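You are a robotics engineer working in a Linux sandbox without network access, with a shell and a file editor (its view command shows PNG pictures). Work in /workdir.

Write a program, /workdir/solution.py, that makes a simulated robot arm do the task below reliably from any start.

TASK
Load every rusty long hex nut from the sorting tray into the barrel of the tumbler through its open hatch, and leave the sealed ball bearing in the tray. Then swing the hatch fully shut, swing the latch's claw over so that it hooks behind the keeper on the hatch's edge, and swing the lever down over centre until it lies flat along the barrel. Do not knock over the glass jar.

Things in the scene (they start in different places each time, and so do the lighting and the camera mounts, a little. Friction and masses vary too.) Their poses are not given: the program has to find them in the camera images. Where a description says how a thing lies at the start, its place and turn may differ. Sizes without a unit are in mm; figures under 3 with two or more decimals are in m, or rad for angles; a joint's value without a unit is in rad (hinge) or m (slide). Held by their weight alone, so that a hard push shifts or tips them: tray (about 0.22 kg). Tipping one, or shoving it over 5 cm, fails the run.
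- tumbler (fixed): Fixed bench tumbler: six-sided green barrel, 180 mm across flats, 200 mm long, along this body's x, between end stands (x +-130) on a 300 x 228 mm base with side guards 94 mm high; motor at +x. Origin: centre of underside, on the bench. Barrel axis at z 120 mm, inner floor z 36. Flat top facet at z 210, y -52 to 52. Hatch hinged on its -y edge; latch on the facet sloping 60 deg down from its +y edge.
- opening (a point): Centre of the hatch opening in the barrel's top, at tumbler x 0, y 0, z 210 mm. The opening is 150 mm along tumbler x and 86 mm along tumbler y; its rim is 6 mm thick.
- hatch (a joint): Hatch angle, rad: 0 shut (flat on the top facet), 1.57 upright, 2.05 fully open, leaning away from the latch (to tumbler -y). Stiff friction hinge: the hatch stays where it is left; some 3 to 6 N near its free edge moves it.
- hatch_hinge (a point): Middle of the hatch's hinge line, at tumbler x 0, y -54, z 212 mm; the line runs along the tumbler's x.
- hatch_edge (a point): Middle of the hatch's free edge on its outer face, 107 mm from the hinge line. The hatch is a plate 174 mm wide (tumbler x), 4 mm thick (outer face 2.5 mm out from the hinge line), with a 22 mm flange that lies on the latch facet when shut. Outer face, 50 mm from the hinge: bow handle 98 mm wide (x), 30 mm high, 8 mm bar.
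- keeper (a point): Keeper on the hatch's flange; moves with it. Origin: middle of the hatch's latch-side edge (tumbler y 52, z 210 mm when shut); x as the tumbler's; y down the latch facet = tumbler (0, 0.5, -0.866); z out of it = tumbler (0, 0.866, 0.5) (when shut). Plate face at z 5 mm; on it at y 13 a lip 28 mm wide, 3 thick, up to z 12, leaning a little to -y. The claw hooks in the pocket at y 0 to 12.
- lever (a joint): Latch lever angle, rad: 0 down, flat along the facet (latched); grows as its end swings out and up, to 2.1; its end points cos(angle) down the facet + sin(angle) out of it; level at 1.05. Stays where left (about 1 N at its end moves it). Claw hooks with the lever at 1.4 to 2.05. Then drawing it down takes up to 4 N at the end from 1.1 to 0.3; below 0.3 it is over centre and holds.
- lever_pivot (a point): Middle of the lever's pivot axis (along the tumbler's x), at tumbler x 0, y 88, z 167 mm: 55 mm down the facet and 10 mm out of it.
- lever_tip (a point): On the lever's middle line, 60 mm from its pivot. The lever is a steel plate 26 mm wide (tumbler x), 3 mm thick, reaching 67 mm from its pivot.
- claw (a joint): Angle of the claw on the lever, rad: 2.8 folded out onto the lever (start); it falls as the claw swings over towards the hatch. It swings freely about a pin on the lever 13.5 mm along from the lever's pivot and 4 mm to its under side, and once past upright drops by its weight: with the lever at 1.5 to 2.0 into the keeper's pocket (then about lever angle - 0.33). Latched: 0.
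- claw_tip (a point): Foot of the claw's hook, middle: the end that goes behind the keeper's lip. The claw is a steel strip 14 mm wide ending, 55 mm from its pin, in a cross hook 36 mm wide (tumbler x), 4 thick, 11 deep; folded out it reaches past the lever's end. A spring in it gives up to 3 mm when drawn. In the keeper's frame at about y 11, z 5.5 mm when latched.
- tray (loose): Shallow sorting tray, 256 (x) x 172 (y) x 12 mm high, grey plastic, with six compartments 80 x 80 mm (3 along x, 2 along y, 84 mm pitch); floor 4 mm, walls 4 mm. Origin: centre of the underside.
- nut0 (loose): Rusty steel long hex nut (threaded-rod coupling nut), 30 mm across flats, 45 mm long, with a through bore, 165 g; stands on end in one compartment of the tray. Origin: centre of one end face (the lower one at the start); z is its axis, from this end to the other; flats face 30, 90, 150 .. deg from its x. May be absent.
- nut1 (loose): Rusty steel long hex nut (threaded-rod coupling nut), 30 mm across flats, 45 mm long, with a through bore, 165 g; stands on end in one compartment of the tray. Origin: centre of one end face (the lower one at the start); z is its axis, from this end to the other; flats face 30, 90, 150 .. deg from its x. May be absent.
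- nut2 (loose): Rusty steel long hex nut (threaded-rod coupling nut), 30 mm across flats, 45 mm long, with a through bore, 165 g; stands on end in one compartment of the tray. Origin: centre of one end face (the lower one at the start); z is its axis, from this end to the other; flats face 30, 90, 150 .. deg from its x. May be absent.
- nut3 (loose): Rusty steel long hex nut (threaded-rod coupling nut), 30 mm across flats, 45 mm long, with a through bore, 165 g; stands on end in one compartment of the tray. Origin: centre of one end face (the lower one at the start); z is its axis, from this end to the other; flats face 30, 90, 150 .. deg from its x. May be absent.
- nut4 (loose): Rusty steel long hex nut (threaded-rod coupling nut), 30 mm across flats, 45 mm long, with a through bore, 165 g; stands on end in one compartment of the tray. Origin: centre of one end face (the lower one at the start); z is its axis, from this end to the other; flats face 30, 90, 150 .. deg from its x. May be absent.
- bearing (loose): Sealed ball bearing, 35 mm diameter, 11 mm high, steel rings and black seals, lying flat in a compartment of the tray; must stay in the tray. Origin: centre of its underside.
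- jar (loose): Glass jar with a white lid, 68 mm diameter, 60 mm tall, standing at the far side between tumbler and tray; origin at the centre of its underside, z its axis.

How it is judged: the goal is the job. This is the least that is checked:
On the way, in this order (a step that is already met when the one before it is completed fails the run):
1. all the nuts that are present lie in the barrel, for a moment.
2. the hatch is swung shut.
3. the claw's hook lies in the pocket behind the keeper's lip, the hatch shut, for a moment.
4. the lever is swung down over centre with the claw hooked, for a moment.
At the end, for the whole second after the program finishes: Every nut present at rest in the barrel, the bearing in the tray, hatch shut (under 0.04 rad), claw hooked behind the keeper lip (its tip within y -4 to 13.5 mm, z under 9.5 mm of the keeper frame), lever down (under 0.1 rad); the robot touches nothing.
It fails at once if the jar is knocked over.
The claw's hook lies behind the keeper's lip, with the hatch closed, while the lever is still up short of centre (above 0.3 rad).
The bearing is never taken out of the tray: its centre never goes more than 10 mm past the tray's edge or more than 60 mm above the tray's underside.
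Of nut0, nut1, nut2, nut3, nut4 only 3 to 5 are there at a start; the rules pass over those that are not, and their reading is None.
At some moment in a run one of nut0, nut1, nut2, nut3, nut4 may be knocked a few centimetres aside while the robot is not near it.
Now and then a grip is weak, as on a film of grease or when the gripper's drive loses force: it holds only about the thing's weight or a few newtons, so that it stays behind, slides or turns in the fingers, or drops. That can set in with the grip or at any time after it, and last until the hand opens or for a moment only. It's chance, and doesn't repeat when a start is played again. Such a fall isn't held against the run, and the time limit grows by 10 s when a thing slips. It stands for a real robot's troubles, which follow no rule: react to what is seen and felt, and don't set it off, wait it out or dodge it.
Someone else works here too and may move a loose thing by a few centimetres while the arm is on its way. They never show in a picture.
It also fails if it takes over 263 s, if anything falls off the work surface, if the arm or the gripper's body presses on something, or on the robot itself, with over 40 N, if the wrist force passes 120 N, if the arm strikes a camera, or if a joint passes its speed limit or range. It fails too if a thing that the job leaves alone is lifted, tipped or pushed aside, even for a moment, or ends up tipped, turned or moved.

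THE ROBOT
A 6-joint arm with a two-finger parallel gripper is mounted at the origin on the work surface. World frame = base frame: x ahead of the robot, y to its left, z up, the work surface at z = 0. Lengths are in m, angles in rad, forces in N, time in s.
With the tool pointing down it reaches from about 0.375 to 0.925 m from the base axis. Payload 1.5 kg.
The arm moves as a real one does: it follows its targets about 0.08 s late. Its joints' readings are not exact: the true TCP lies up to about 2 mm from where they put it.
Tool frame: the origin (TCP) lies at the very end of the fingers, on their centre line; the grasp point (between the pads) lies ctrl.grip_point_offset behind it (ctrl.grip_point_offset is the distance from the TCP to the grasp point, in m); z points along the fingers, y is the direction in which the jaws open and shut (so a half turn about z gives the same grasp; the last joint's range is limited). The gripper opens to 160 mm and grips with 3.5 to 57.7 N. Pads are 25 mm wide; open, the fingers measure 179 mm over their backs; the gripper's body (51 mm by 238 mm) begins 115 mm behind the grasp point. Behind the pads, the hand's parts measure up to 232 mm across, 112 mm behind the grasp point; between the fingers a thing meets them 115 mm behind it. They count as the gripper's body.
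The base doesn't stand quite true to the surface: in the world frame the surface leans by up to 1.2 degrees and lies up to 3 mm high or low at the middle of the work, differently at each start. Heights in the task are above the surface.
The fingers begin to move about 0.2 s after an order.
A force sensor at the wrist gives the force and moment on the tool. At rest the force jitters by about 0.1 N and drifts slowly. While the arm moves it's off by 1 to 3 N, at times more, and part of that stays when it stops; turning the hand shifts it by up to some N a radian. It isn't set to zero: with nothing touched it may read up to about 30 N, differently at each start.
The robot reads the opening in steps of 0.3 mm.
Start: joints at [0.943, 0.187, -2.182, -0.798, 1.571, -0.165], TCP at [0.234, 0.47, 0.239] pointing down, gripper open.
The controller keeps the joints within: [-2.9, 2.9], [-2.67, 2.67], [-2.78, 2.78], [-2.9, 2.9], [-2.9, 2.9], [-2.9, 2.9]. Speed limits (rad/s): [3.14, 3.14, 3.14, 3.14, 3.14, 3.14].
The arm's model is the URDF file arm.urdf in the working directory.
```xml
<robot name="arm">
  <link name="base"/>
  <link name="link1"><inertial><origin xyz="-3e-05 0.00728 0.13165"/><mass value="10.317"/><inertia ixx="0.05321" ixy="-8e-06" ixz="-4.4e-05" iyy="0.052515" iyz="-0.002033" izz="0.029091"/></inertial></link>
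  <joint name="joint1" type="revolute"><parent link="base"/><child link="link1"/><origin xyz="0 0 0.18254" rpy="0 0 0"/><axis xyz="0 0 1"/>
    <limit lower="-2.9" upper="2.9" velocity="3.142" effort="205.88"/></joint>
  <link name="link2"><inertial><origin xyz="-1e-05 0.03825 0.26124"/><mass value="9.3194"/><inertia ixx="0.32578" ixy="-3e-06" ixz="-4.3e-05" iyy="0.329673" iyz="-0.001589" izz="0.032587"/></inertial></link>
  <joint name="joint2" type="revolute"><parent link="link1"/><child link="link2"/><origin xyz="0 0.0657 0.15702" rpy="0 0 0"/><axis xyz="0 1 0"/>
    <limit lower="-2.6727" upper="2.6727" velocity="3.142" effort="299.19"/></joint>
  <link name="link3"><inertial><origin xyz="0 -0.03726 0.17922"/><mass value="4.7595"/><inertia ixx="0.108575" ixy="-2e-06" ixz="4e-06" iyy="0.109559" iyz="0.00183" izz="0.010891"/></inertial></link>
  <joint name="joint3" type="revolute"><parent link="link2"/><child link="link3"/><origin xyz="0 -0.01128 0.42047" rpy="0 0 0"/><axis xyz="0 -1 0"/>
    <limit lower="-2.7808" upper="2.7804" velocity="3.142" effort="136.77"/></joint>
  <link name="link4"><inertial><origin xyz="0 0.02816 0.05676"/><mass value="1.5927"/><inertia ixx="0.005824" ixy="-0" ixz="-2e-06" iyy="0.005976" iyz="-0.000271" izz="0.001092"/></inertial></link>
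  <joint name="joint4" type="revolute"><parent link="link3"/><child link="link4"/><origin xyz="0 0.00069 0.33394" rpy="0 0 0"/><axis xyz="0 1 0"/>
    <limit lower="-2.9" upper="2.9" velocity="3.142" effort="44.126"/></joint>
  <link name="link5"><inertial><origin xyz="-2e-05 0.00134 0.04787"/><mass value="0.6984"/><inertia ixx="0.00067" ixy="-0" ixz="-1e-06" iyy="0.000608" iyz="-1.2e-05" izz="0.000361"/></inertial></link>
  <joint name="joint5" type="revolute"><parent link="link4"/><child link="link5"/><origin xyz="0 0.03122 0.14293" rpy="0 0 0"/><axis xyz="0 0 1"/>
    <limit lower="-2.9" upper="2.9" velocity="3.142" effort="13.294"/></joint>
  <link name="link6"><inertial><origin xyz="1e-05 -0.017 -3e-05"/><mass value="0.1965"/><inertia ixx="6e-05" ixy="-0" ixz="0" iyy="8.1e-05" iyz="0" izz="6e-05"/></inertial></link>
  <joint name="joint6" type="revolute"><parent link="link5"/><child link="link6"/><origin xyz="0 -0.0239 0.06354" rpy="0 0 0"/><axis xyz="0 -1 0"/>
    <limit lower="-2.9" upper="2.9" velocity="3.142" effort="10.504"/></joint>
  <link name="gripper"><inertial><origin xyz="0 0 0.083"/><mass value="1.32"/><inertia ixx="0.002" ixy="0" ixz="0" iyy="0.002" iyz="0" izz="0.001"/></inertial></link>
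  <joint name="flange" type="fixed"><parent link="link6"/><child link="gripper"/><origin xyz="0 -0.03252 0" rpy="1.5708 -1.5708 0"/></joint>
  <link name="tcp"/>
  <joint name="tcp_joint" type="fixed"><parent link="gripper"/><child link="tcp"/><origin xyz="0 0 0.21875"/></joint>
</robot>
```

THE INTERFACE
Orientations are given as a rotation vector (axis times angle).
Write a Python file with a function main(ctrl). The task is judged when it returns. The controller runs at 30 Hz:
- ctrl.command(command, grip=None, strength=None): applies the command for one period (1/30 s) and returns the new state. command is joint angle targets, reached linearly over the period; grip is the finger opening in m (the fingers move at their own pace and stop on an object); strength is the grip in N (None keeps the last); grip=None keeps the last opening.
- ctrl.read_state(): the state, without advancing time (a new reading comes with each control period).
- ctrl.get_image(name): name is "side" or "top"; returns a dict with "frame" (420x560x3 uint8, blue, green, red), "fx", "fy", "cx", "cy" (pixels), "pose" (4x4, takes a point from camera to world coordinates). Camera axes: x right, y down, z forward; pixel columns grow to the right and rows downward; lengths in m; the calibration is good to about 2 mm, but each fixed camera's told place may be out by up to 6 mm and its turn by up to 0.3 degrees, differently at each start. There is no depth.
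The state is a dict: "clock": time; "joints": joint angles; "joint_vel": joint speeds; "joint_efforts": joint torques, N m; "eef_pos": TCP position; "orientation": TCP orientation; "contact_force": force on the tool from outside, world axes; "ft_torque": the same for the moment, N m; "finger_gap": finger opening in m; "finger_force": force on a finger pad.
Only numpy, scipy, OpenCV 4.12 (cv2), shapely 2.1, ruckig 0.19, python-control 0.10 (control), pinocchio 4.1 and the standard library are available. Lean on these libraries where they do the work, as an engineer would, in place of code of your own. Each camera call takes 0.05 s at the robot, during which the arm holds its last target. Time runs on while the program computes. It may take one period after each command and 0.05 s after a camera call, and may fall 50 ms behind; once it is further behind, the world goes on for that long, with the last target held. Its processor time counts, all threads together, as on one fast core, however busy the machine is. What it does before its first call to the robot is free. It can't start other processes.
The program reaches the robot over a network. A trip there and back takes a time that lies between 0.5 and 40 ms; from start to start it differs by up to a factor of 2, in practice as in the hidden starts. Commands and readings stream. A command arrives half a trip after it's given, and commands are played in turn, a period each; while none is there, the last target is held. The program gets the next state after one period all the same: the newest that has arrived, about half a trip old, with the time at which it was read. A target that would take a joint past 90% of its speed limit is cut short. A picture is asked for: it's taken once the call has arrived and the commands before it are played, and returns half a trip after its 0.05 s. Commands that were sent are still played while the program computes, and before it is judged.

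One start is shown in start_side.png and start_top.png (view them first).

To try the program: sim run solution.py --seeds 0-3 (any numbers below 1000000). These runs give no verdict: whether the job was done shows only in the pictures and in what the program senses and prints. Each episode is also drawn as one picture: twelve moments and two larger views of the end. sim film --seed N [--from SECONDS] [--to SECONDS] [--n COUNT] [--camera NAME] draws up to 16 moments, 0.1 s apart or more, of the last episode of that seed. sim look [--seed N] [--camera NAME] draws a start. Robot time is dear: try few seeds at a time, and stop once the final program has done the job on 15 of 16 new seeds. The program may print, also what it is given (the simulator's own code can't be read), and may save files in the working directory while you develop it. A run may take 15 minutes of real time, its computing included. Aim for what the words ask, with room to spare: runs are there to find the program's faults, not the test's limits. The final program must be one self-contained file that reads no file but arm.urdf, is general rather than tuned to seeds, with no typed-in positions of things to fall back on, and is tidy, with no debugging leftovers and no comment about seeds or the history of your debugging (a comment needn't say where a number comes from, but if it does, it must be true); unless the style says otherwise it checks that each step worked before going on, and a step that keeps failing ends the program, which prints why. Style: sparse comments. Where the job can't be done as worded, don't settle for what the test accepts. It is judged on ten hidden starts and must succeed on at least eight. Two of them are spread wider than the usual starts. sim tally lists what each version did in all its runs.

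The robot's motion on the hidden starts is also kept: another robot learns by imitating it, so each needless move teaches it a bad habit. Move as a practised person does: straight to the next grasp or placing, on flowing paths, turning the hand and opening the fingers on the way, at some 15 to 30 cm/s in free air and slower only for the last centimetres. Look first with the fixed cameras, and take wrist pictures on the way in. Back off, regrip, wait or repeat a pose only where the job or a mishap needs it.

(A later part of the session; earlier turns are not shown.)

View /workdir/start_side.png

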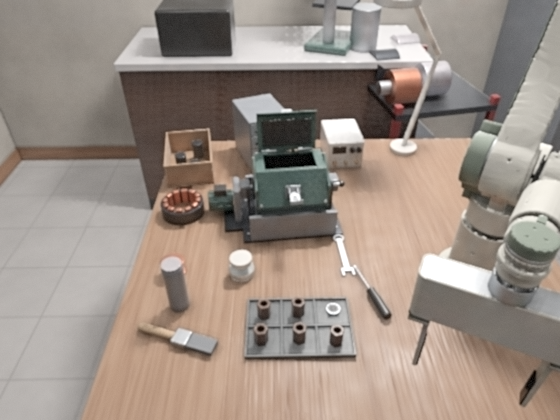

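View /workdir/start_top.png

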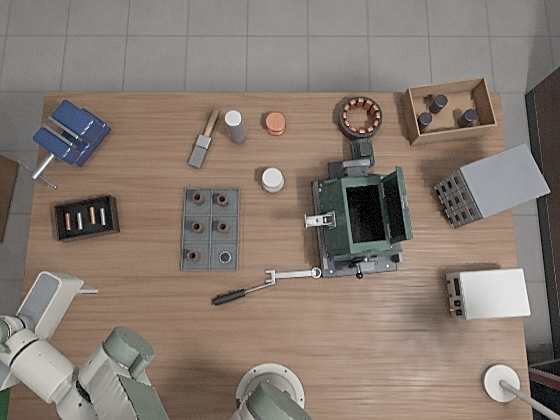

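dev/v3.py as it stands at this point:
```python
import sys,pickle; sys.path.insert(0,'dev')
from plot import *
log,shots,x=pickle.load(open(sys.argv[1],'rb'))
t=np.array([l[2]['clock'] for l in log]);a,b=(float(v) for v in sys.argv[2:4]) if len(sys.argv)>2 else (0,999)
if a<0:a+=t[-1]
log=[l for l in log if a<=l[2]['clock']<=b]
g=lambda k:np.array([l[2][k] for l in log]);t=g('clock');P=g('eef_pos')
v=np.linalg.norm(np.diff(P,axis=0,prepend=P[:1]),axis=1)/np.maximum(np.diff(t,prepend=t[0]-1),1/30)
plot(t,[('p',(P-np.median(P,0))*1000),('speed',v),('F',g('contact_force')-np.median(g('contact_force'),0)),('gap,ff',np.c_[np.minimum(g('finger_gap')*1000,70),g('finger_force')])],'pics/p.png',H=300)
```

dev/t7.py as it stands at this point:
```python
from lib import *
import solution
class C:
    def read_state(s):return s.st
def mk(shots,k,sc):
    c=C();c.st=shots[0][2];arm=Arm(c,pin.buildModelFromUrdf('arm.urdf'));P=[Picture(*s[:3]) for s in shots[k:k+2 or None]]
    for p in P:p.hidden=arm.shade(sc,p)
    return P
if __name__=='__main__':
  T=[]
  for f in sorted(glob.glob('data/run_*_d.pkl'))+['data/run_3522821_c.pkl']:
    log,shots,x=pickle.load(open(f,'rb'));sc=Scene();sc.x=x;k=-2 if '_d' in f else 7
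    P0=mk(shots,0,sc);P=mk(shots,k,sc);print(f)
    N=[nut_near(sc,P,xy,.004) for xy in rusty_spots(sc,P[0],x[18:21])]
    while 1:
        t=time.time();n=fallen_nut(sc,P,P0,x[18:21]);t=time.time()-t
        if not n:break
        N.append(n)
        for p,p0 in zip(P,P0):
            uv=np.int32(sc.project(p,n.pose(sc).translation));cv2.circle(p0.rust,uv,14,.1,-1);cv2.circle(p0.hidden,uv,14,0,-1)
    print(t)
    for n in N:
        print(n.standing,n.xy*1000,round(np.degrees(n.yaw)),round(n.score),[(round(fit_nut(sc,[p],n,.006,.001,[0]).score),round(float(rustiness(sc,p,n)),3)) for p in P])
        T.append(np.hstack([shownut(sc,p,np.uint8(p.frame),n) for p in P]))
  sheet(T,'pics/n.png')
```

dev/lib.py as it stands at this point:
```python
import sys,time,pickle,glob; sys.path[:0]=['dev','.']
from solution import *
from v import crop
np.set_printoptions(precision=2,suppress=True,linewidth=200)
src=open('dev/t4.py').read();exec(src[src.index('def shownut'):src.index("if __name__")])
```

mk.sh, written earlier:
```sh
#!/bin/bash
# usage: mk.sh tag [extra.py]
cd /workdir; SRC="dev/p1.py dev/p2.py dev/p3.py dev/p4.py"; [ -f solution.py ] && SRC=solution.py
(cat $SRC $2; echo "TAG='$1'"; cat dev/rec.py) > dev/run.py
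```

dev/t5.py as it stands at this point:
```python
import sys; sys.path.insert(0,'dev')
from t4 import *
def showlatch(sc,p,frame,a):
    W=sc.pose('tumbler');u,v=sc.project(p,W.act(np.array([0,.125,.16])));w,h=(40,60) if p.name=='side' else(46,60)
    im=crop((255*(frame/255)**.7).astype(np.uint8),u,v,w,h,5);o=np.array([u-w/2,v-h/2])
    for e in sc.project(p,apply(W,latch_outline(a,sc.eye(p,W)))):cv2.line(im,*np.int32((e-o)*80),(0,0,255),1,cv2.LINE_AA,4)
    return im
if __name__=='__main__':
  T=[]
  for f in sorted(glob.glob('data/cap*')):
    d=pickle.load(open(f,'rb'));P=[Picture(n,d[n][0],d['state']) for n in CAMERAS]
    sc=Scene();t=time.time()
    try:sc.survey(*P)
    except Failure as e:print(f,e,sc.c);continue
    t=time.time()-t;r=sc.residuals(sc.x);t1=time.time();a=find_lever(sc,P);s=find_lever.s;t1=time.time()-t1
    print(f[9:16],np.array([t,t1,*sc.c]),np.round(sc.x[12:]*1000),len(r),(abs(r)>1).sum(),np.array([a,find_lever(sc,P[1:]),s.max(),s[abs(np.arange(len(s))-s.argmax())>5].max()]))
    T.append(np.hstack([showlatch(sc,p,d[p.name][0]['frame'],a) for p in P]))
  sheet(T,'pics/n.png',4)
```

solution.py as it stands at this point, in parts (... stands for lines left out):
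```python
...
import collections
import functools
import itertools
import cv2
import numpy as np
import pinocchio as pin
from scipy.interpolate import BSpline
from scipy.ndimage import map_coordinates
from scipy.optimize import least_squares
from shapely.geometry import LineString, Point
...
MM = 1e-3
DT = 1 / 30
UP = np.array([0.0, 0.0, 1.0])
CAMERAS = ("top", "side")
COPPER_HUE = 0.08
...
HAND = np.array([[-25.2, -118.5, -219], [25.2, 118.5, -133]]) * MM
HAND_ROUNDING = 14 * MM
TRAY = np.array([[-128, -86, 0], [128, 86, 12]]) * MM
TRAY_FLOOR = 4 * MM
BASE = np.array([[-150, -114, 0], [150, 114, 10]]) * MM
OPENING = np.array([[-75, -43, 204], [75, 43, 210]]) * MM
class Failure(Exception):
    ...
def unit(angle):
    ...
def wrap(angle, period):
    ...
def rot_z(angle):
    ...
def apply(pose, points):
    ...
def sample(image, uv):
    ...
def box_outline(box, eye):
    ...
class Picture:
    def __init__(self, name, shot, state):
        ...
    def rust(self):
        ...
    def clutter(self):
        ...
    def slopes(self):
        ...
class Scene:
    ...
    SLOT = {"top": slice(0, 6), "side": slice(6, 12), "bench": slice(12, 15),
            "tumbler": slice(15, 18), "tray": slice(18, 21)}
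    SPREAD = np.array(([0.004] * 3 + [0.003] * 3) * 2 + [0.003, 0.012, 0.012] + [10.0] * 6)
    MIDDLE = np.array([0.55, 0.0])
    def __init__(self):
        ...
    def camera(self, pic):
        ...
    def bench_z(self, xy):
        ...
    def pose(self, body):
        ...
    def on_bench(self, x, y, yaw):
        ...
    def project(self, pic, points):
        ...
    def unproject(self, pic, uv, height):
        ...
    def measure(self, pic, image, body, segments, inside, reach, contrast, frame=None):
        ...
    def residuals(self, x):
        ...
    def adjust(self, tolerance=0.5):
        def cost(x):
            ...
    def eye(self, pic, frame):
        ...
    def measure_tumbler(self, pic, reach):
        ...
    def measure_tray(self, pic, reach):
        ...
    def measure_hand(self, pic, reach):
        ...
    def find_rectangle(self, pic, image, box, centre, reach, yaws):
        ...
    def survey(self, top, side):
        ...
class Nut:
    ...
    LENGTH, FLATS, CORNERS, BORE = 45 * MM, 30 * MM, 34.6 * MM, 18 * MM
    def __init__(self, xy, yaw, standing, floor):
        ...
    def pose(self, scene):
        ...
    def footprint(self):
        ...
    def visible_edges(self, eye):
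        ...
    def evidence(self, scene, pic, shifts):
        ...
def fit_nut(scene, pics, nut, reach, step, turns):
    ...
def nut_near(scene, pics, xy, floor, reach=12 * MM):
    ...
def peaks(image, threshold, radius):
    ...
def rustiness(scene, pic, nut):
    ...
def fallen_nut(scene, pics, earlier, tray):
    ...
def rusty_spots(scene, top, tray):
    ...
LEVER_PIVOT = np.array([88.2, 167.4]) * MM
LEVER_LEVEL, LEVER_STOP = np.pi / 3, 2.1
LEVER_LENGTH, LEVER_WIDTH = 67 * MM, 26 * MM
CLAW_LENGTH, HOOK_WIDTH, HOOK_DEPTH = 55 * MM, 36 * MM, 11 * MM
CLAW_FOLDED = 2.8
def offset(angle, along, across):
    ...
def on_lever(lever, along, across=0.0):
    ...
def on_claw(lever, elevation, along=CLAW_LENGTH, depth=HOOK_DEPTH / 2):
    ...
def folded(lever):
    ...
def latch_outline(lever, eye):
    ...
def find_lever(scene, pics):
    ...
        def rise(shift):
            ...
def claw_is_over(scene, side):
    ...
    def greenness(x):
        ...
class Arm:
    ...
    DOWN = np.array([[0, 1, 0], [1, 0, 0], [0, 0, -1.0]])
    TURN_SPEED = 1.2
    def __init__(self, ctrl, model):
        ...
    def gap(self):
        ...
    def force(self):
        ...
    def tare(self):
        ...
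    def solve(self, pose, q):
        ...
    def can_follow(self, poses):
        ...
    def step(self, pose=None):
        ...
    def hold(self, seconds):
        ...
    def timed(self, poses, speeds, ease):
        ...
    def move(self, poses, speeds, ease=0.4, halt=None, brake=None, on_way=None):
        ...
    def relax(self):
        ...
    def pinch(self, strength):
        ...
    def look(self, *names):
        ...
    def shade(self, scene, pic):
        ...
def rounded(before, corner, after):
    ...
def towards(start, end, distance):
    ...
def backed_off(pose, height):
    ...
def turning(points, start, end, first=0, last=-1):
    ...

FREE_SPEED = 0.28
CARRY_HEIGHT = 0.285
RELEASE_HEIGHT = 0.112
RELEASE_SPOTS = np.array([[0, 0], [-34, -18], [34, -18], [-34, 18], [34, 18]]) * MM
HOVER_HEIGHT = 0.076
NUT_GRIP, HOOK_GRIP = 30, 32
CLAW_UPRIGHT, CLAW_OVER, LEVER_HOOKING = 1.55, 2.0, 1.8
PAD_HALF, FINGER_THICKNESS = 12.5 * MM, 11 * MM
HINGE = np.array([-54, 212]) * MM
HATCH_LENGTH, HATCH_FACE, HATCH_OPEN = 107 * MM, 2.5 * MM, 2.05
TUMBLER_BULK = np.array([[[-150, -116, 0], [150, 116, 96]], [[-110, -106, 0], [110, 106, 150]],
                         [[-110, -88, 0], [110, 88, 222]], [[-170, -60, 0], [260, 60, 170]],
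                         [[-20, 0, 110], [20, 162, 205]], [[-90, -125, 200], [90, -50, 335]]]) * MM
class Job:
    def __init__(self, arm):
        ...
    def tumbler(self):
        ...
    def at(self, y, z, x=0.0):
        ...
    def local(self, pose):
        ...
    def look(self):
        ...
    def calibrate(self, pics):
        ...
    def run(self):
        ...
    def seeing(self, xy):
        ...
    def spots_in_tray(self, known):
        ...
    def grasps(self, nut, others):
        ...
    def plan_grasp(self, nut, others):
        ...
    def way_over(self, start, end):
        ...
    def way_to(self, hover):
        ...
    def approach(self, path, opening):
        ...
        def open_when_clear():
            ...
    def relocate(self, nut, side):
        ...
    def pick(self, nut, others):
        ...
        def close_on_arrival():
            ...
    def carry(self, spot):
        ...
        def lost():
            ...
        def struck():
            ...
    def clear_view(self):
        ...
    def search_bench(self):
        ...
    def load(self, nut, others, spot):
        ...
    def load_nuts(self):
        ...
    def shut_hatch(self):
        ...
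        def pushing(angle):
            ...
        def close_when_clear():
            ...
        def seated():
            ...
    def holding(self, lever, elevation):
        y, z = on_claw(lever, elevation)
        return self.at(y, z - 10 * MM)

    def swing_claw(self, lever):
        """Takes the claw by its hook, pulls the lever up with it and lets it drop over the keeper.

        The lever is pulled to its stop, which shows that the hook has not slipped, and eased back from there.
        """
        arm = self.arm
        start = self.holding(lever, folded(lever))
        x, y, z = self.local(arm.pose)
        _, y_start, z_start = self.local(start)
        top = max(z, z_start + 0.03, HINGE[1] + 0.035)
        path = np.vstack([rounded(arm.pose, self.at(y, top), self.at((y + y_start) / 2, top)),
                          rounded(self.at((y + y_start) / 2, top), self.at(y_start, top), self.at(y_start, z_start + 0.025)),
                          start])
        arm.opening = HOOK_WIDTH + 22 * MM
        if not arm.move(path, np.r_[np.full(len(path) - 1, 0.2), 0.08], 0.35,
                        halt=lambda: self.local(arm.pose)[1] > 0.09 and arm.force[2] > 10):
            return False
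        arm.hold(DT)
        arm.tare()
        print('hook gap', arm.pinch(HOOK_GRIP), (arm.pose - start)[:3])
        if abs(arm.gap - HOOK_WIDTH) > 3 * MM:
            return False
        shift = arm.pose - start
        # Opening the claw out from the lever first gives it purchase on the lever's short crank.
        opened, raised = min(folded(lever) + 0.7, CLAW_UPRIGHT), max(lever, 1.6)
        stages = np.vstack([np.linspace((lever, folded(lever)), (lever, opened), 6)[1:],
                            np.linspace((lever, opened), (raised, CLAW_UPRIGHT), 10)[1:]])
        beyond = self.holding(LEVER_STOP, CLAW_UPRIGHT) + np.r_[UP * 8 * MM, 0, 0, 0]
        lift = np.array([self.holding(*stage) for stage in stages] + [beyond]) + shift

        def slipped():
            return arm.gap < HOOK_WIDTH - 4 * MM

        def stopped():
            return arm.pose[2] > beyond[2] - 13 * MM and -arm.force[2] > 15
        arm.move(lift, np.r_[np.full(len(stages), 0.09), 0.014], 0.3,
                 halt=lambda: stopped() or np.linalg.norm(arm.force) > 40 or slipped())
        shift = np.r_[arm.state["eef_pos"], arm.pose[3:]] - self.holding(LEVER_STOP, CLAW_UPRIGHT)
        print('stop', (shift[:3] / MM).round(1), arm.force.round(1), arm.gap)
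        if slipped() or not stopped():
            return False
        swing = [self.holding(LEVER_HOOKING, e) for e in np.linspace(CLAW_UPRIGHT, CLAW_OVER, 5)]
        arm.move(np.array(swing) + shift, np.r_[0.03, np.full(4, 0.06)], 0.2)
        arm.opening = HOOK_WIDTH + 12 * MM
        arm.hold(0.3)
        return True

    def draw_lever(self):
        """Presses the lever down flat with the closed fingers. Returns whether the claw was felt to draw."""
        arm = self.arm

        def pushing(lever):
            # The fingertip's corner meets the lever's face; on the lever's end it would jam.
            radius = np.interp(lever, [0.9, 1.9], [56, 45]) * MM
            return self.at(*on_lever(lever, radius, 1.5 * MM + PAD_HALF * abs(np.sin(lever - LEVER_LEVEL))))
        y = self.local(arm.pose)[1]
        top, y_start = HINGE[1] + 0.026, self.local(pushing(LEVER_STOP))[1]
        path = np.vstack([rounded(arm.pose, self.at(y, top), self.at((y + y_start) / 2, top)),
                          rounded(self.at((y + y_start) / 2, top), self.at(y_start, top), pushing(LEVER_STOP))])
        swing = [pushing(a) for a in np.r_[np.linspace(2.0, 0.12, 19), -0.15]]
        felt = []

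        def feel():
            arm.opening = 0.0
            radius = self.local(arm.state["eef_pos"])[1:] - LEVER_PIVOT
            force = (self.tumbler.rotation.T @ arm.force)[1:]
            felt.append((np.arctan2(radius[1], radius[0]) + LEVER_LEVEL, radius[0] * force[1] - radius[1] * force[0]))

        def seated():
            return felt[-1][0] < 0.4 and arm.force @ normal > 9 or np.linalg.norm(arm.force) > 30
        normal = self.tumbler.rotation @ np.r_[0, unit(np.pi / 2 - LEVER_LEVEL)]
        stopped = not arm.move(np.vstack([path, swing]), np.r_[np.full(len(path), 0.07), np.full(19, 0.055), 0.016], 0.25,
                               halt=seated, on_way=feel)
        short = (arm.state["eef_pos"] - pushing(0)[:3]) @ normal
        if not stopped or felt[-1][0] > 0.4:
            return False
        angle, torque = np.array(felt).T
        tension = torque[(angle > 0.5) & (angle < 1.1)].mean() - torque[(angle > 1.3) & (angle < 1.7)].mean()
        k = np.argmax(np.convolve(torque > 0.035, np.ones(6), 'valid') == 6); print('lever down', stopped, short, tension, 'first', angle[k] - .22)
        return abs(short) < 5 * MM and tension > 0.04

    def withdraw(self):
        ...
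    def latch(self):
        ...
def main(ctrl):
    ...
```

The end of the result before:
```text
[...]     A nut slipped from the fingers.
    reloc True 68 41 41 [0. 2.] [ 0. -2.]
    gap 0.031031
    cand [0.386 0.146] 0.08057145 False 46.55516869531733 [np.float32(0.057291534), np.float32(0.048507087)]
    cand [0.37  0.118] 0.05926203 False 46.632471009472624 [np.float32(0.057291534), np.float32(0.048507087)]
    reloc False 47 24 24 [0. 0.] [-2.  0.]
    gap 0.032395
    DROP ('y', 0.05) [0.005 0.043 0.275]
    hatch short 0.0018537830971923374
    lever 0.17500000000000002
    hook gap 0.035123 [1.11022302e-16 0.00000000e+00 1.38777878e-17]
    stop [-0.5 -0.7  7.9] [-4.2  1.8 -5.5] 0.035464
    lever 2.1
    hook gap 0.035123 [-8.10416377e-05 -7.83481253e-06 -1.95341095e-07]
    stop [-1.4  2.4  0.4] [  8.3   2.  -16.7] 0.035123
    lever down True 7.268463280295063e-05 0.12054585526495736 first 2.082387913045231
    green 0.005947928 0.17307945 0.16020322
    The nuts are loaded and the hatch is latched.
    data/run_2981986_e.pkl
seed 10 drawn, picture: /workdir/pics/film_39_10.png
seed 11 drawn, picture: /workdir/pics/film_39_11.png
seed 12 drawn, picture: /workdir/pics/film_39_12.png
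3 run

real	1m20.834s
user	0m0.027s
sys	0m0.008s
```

```bash
cd /workdir; python dev/v3.py data/run_2981986_e.pkl -18 99; cp pics/p.png pics/p0.png; python dev/v3.py data/run_3513144_e.pkl -10 99; cat > dev/t9.py <<'E'
from t7 import *
src=open('dev/t5.py').read();exec(src[src.index('def showlatch'):src.index("if __name__")])
T=[]
for f in sys.argv[1:]:
    log,shots,x=pickle.load(open(f,'rb'));sc=Scene();sc.x=x
    for k in [i for i,s in enumerate(shots) if s[0]=='top'][-3:]:
        P=mk(shots,k,sc);a=find_lever(sc,P);print(f,k,a)
        W=sc.pose('tumbler');r=[]
        for p in P:
            u,v=sc.project(p,W.act(np.array([0,.105,.17])));r+=[crop(np.uint8(255*(p.frame/255)**.7),u,v,50,60,5),showlatch(sc,p,p.frame,a)]
        T.append(np.hstack(r))
sheet(T,'pics/n.png',2)
E
python dev/t9.py data/run_*_e.pkl
```

View /workdir/pics/p0.png

View /workdir/pics/p.png

View /workdir/pics/n.png

```text
data/run_2926043_e.pkl 13 0.675
data/run_2926043_e.pkl 16 0.675
data/run_2926043_e.pkl 18 0.42500000000000004
data/run_2981986_e.pkl 16 0.17500000000000002
data/run_2981986_e.pkl 18 2.1
data/run_2981986_e.pkl 20 0.4
data/run_3513144_e.pkl 16 1.1
data/run_3513144_e.pkl 19 1.1
data/run_3513144_e.pkl 21 0.5
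```

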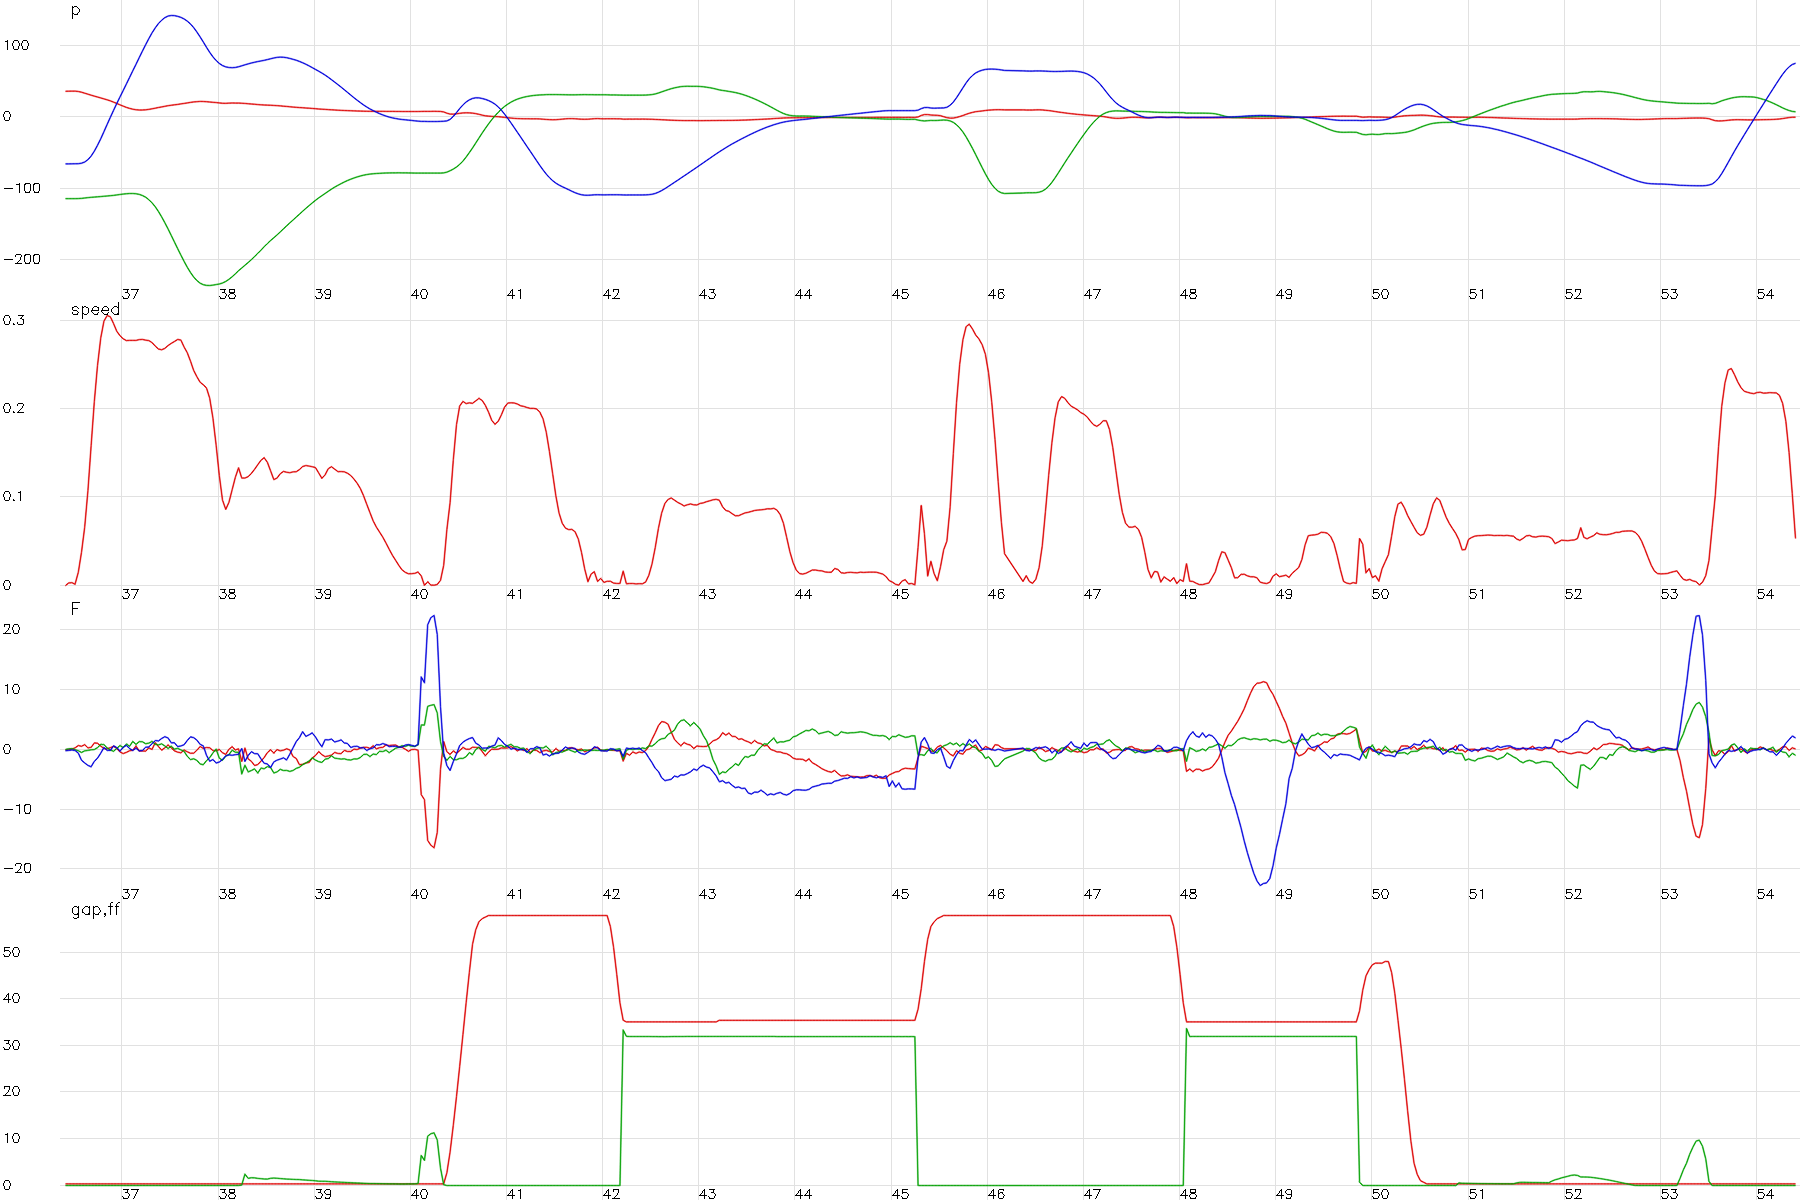

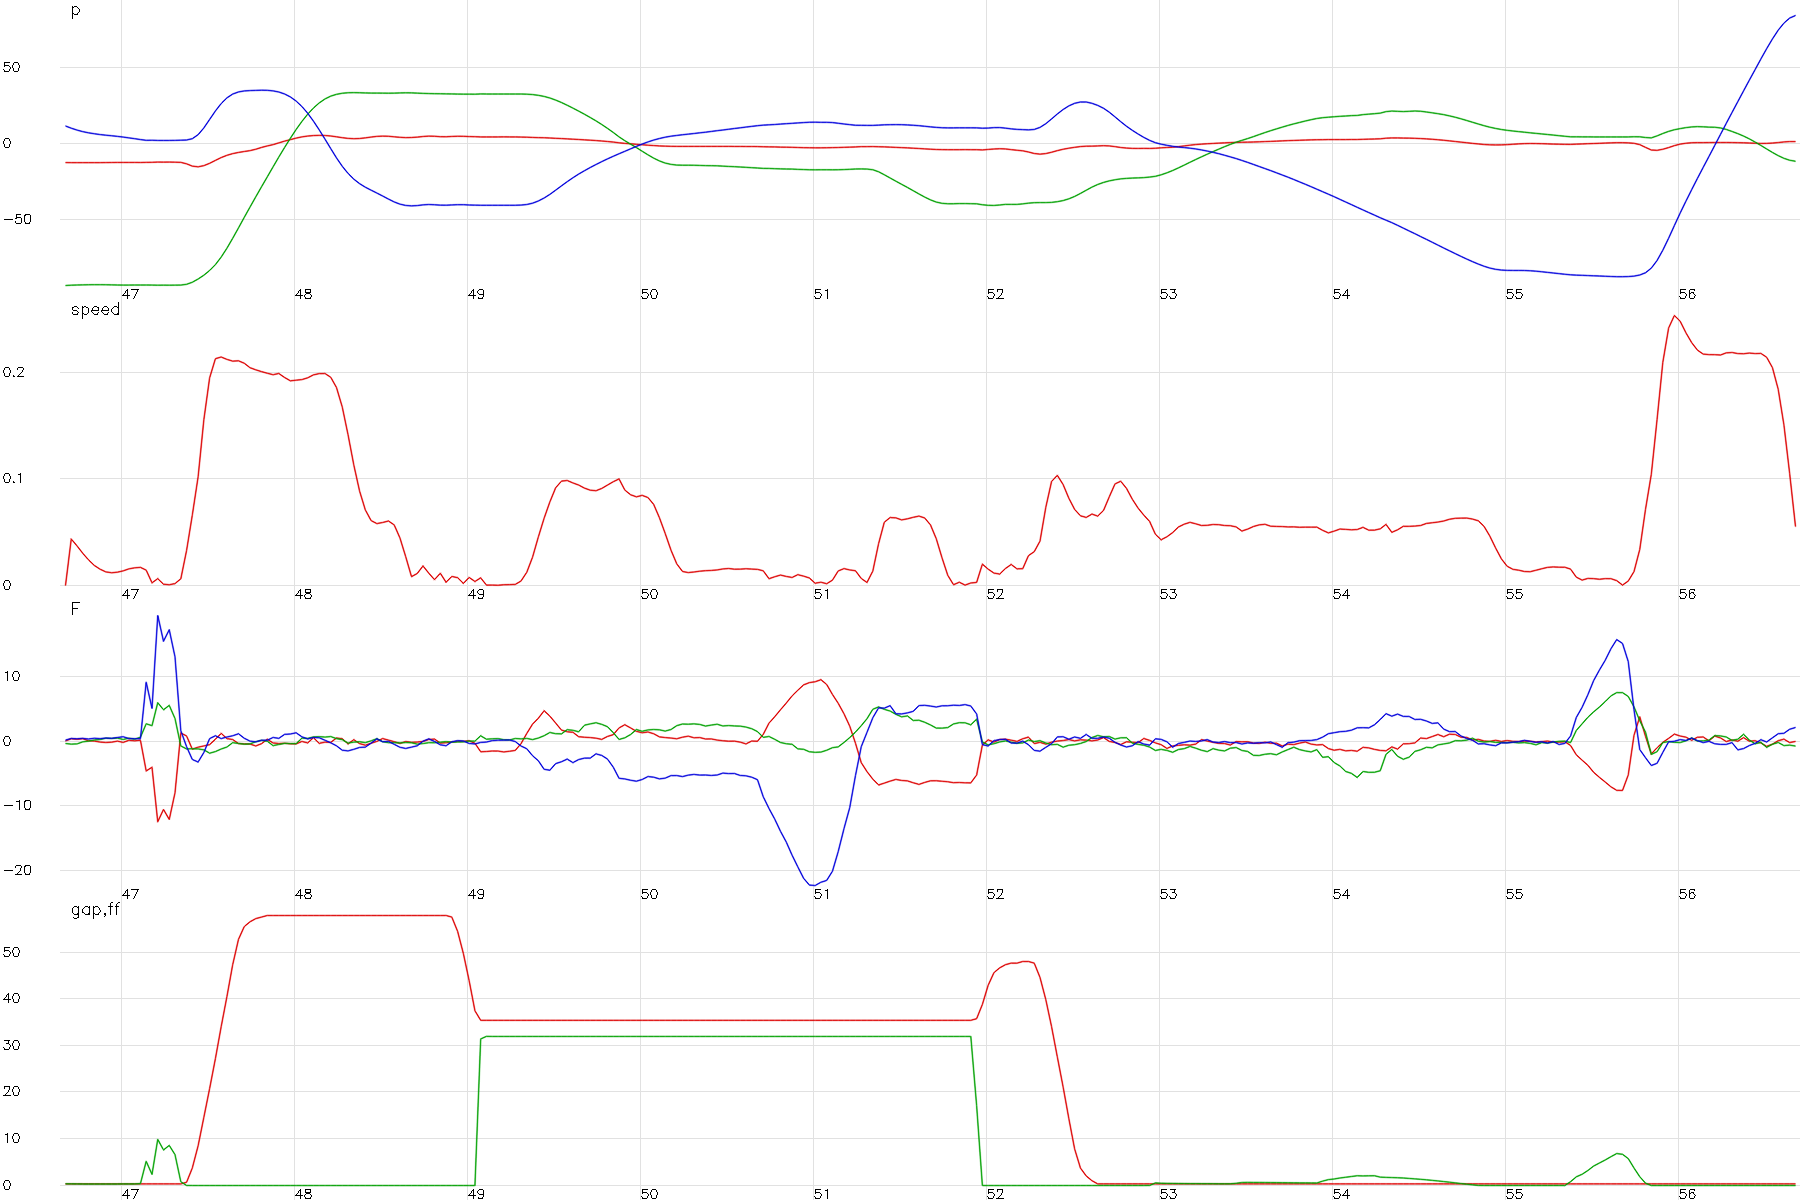

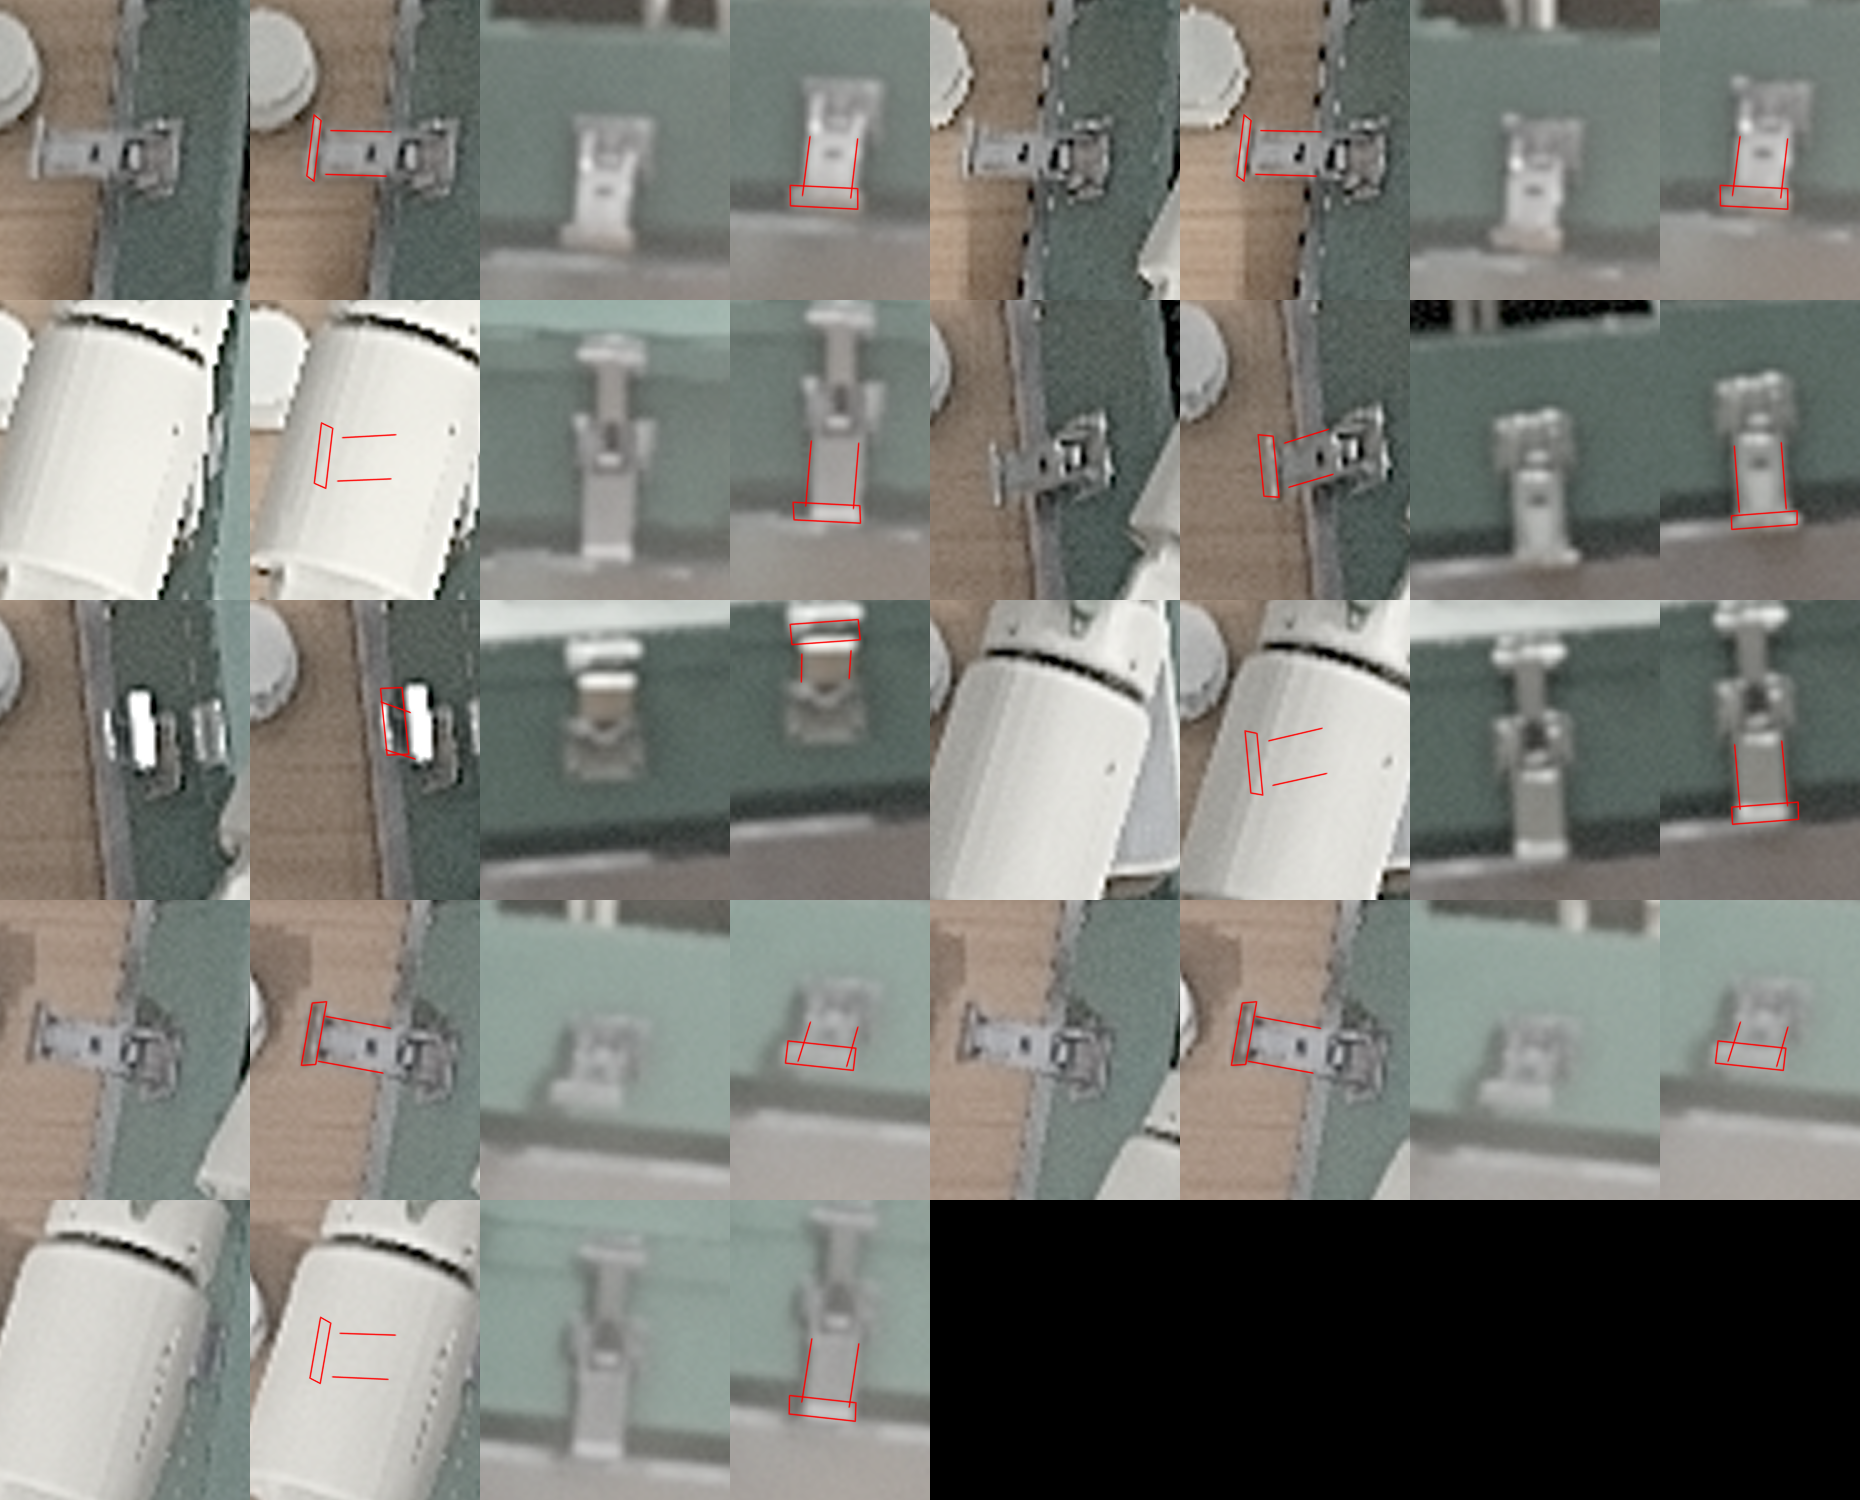

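```bash
cd /workdir; cat > dev/t10.py <<'E'
from lib import *
for f in sys.argv[1:]:
    log,shots,x=pickle.load(open(f,'rb'));sc=Scene();sc.x=x;W=sc.pose('tumbler').inverse()
    g=lambda k:np.array([l[2][k] for l in log]);P=apply(W,g('eef_pos'));ff=g('finger_force');gap=g('finger_gap');F=g('contact_force')
    h=np.where((abs(gap-.0355)<.001)&(ff>15)&(P[:,2]>.19))[0]
    if not len(h) or h[-1]<len(log)-300:continue
    r=h[-1];k=r+np.argmax((ff[r:]>.15)&(gap[r:]<.01))
    c=P[k,1:]+[.0125,0]-LEVER_PIVOT;a=np.arctan2(c[1],c[0])-.0015/np.hypot(*c)+LEVER_LEVEL
    top=h[-60:][F[h[-60:],2].argmin()]
    print(f,'lever at contact %.2f'%a,'gap %.1f'%(gap[k]*1e3),'peak',P[top,1:]*1e3,'release',P[r,1:]*1e3,'maxF',np.linalg.norm(F[r+8:k+25]-F[r+8],axis=1).max().round(1))
E
python dev/t10.py data/run_*_[be].pkl
python - <<'E'
exec(open('dev/ed.py').read())
rep("CLAW_UPRIGHT, CLAW_OVER, LEVER_HOOKING = 1.55, 2.0, 1.8","CLAW_RAISED, CLAW_OVER, LEVER_HOOKING = 1.47, 2.1, 1.78\nCLAW_STRETCH = 2 * MM")
s=s.replace("CLAW_UPRIGHT","CLAW_RAISED")
rep("""        if slipped() or not stopped():
            return False
""","""        if slipped() or not stopped():
            if not slipped():
                arm.move([arm.pose + self.holding(1.6, 1.1) - self.holding(LEVER_STOP, CLAW_RAISED)], 0.06, 0.25)
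            return False
        shift[2] -= CLAW_STRETCH
""")
rep("UP * 8 * MM","UP * 10 * MM");rep("beyond[2] - 13 * MM","beyond[2] - 15 * MM")
rep("return self.at(y, z - 10 * MM)","return self.at(y, z - 11 * MM)")
rep("; print('lever down', stopped, short, tension, 'first', angle[k] - .22)","")
rep("        k = np.argmax(np.convolve(torque > 0.035, np.ones(6), 'valid') == 6)\n","        print('lever down', stopped, short, tension)\n")
save()
E
dev/mk.sh f; time sim run dev/run.py --seeds 13-16;python dev/t10.py data/run_*_f.pkl
```

```text
data/run_2926043_e.pkl lever at contact 2.03 gap 0.3 peak [105.43 224.85] release [ 82.63 221.02] maxF 2.3
data/run_2981986_e.pkl lever at contact 2.08 gap 0.3 peak [108.18 225.03] release [ 85.84 218.01] maxF 2.5
data/run_3065644_b.pkl lever at contact 1.98 gap 0.3 peak [104.78 224.54] release [ 82.27 219.44] maxF 1.8
data/run_3129989_b.pkl lever at contact 2.02 gap 0.3 peak [103.04 225.92] release [ 79.94 221.41] maxF 2.7
data/run_3513144_e.pkl lever at contact 2.08 gap 0.3 peak [105.14 225.93] release [ 82.71 222.52] maxF 2.1
seed 13: ran (37.56 s, 1.11 s of it while the program computed)
  peaks (forces smoothed over 0.04 s; joint_speed as a share of its limit): {'wrist_N': 26.41, 'joint_speed': 0.3}
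  printed:
    reloc True 63 42 41 [0. 2.] [0. 0.]
    gap 0.030008
    reloc True 58 38 39 [0. 2.] [0. 0.]
    gap 0.030008
    reloc True 65 42 40 [0. 2.] [ 0. -2.]
    gap 0.030008
    hatch short 0.0012487316587687946
    lever 1.1500000000000001
    hook gap 0.035464 [ 6.18685935e-05 -5.56736781e-06 -9.93680265e-07]
    stop [0.  2.2 1.1] [ 16.1  -2.3 -15.8] 0.035464
    lever down True -0.0014359465485002415 0.10999631623428316
    green 0.021037832 0.124938585 0.124120414
    The nuts are loaded and the hatch is latched.
    data/run_3460747_f.pkl
seed 14: ran (52.87 s, 1.23 s of it while the program computed)
  peaks (forces smoothed over 0.04 s; joint_speed as a share of its limit): {'wrist_N': 26.7, 'joint_speed': 0.35}; upsets: ['nut3 knocked at 46.0 s']
  printed:
    reloc True 78 51 47 [0. 0.] [0. 0.]
    gap 0.030349
    reloc True 66 39 39 [0. 0.] [0. 0.]
    gap 0.030008
    reloc True 58 34 35 [0. 0.] [0. 0.]
    gap 0.033077
    reloc True 69 38 37 [0. 0.] [0. 0.]
    gap 0.031372
    reloc True 69 41 39 [0. 0.] [0. 0.]
    gap 0.030008
    hatch short 0.001213100053261309
    lever 1.075
    hook gap 0.035464 [1.11022302e-16 0.00000000e+00 2.77555756e-17]
    stop [-1.1  1.4  1.5] [  5.9  -1.1 -15.8] 0.035464
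    lever down True 0.0007020636129035462 0.11452654318086887
    green -0.03251361 0.16774574 0.15976062
    The nuts are loaded and the hatch is latched.
    data/run_3149387_f.pkl
seed 15: ran (37.4 s, 0.91 s of it while the program computed)
  peaks (forces smoothed over 0.04 s; joint_speed as a share of its limit): {'wrist_N': 26.0, 'joint_speed': 0.37}; upsets: ['nut3 knocked at 32.9 s']
  printed:
    reloc True 60 40 39 [0. 0.] [2. 2.]
    gap 0.030008
    reloc True 62 41 44 [0. 0.] [0. 0.]
    gap 0.032054
    reloc True 61 40 42 [0. 2.] [0. 0.]
    gap 0.030349
    hatch short -5.909306359349947e-05
    lever 0.775
    hook gap 0.035464 [0.00000000e+00 0.00000000e+00 2.77555756e-17]
    stop [-0.7  0.8  1. ] [  9.1  -1.8 -15.4] 0.035464
    lever down True 0.0002270376684533258 0.1173234900344688
    green -0.028813343 0.16724022 0.16022784
    The nuts are loaded and the hatch is latched.
    data/run_2987304_f.pkl
seed 16: ran (54.24 s, 1.12 s of it while the program computed)
  peaks (forces smoothed over 0.04 s; joint_speed as a share of its limit): {'wrist_N': 26.87, 'joint_speed': 0.39}
  printed:
    reloc True 56 31 31 [0. 2.] [0. 0.]
    gap 0.030008
    reloc True 66 38 33 [0. 0.] [0. 0.]
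    gap 0.030008
    reloc True 59 36 33 [0. 0.] [0. 2.]
    gap 0.033077
    reloc True 64 40 41 [0. 2.] [0. 0.]
    gap 0.030008
    reloc True 65 40 42 [0. 2.] [0. 0.]
    gap 0.030008
    hatch short 0.0008310972917347803
    lever 1.1500000000000001
    hook gap 0.035464 [1.11022302e-16 1.73472348e-18 0.00000000e+00]
    stop [-0.7  1.2  1. ] [  6.5  -1.3 -15.2] 0.035464
    lever down True 0.001056005224973399 0.13529528278397251
    green 0.020570226 0.20144239 0.18398203
    The nuts are loaded and the hatch is latched.
    data/run_3111418_f.pkl
seed 13 drawn, picture: /workdir/pics/film_43_13.png
seed 14 drawn, picture: /workdir/pics/film_43_14.png
seed 15 drawn, picture: /workdir/pics/film_43_15.png
seed 16 drawn, picture: /workdir/pics/film_43_16.png
4 run
data/run_2987304_f.pkl lever at contact 1.72 gap 0.3 peak [109.36 221.96] release [ 78.14 212.89] maxF 6.6
data/run_3111418_f.pkl lever at contact 1.71 gap 0.3 peak [109.96 222.96] release [ 78.65 214.  ] maxF 6.6
data/run_3149387_f.pkl lever at contact 1.74 gap 0.3 peak [110.76 223.89] release [ 78.76 215.42] maxF 5.9
data/run_3460747_f.pkl lever at contact 1.68 gap 0.3 peak [110.83 223.38] release [ 79.62 213.79] maxF 6.2

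real	1m17.688s
user	0m0.031s
sys	0m0.004s
```

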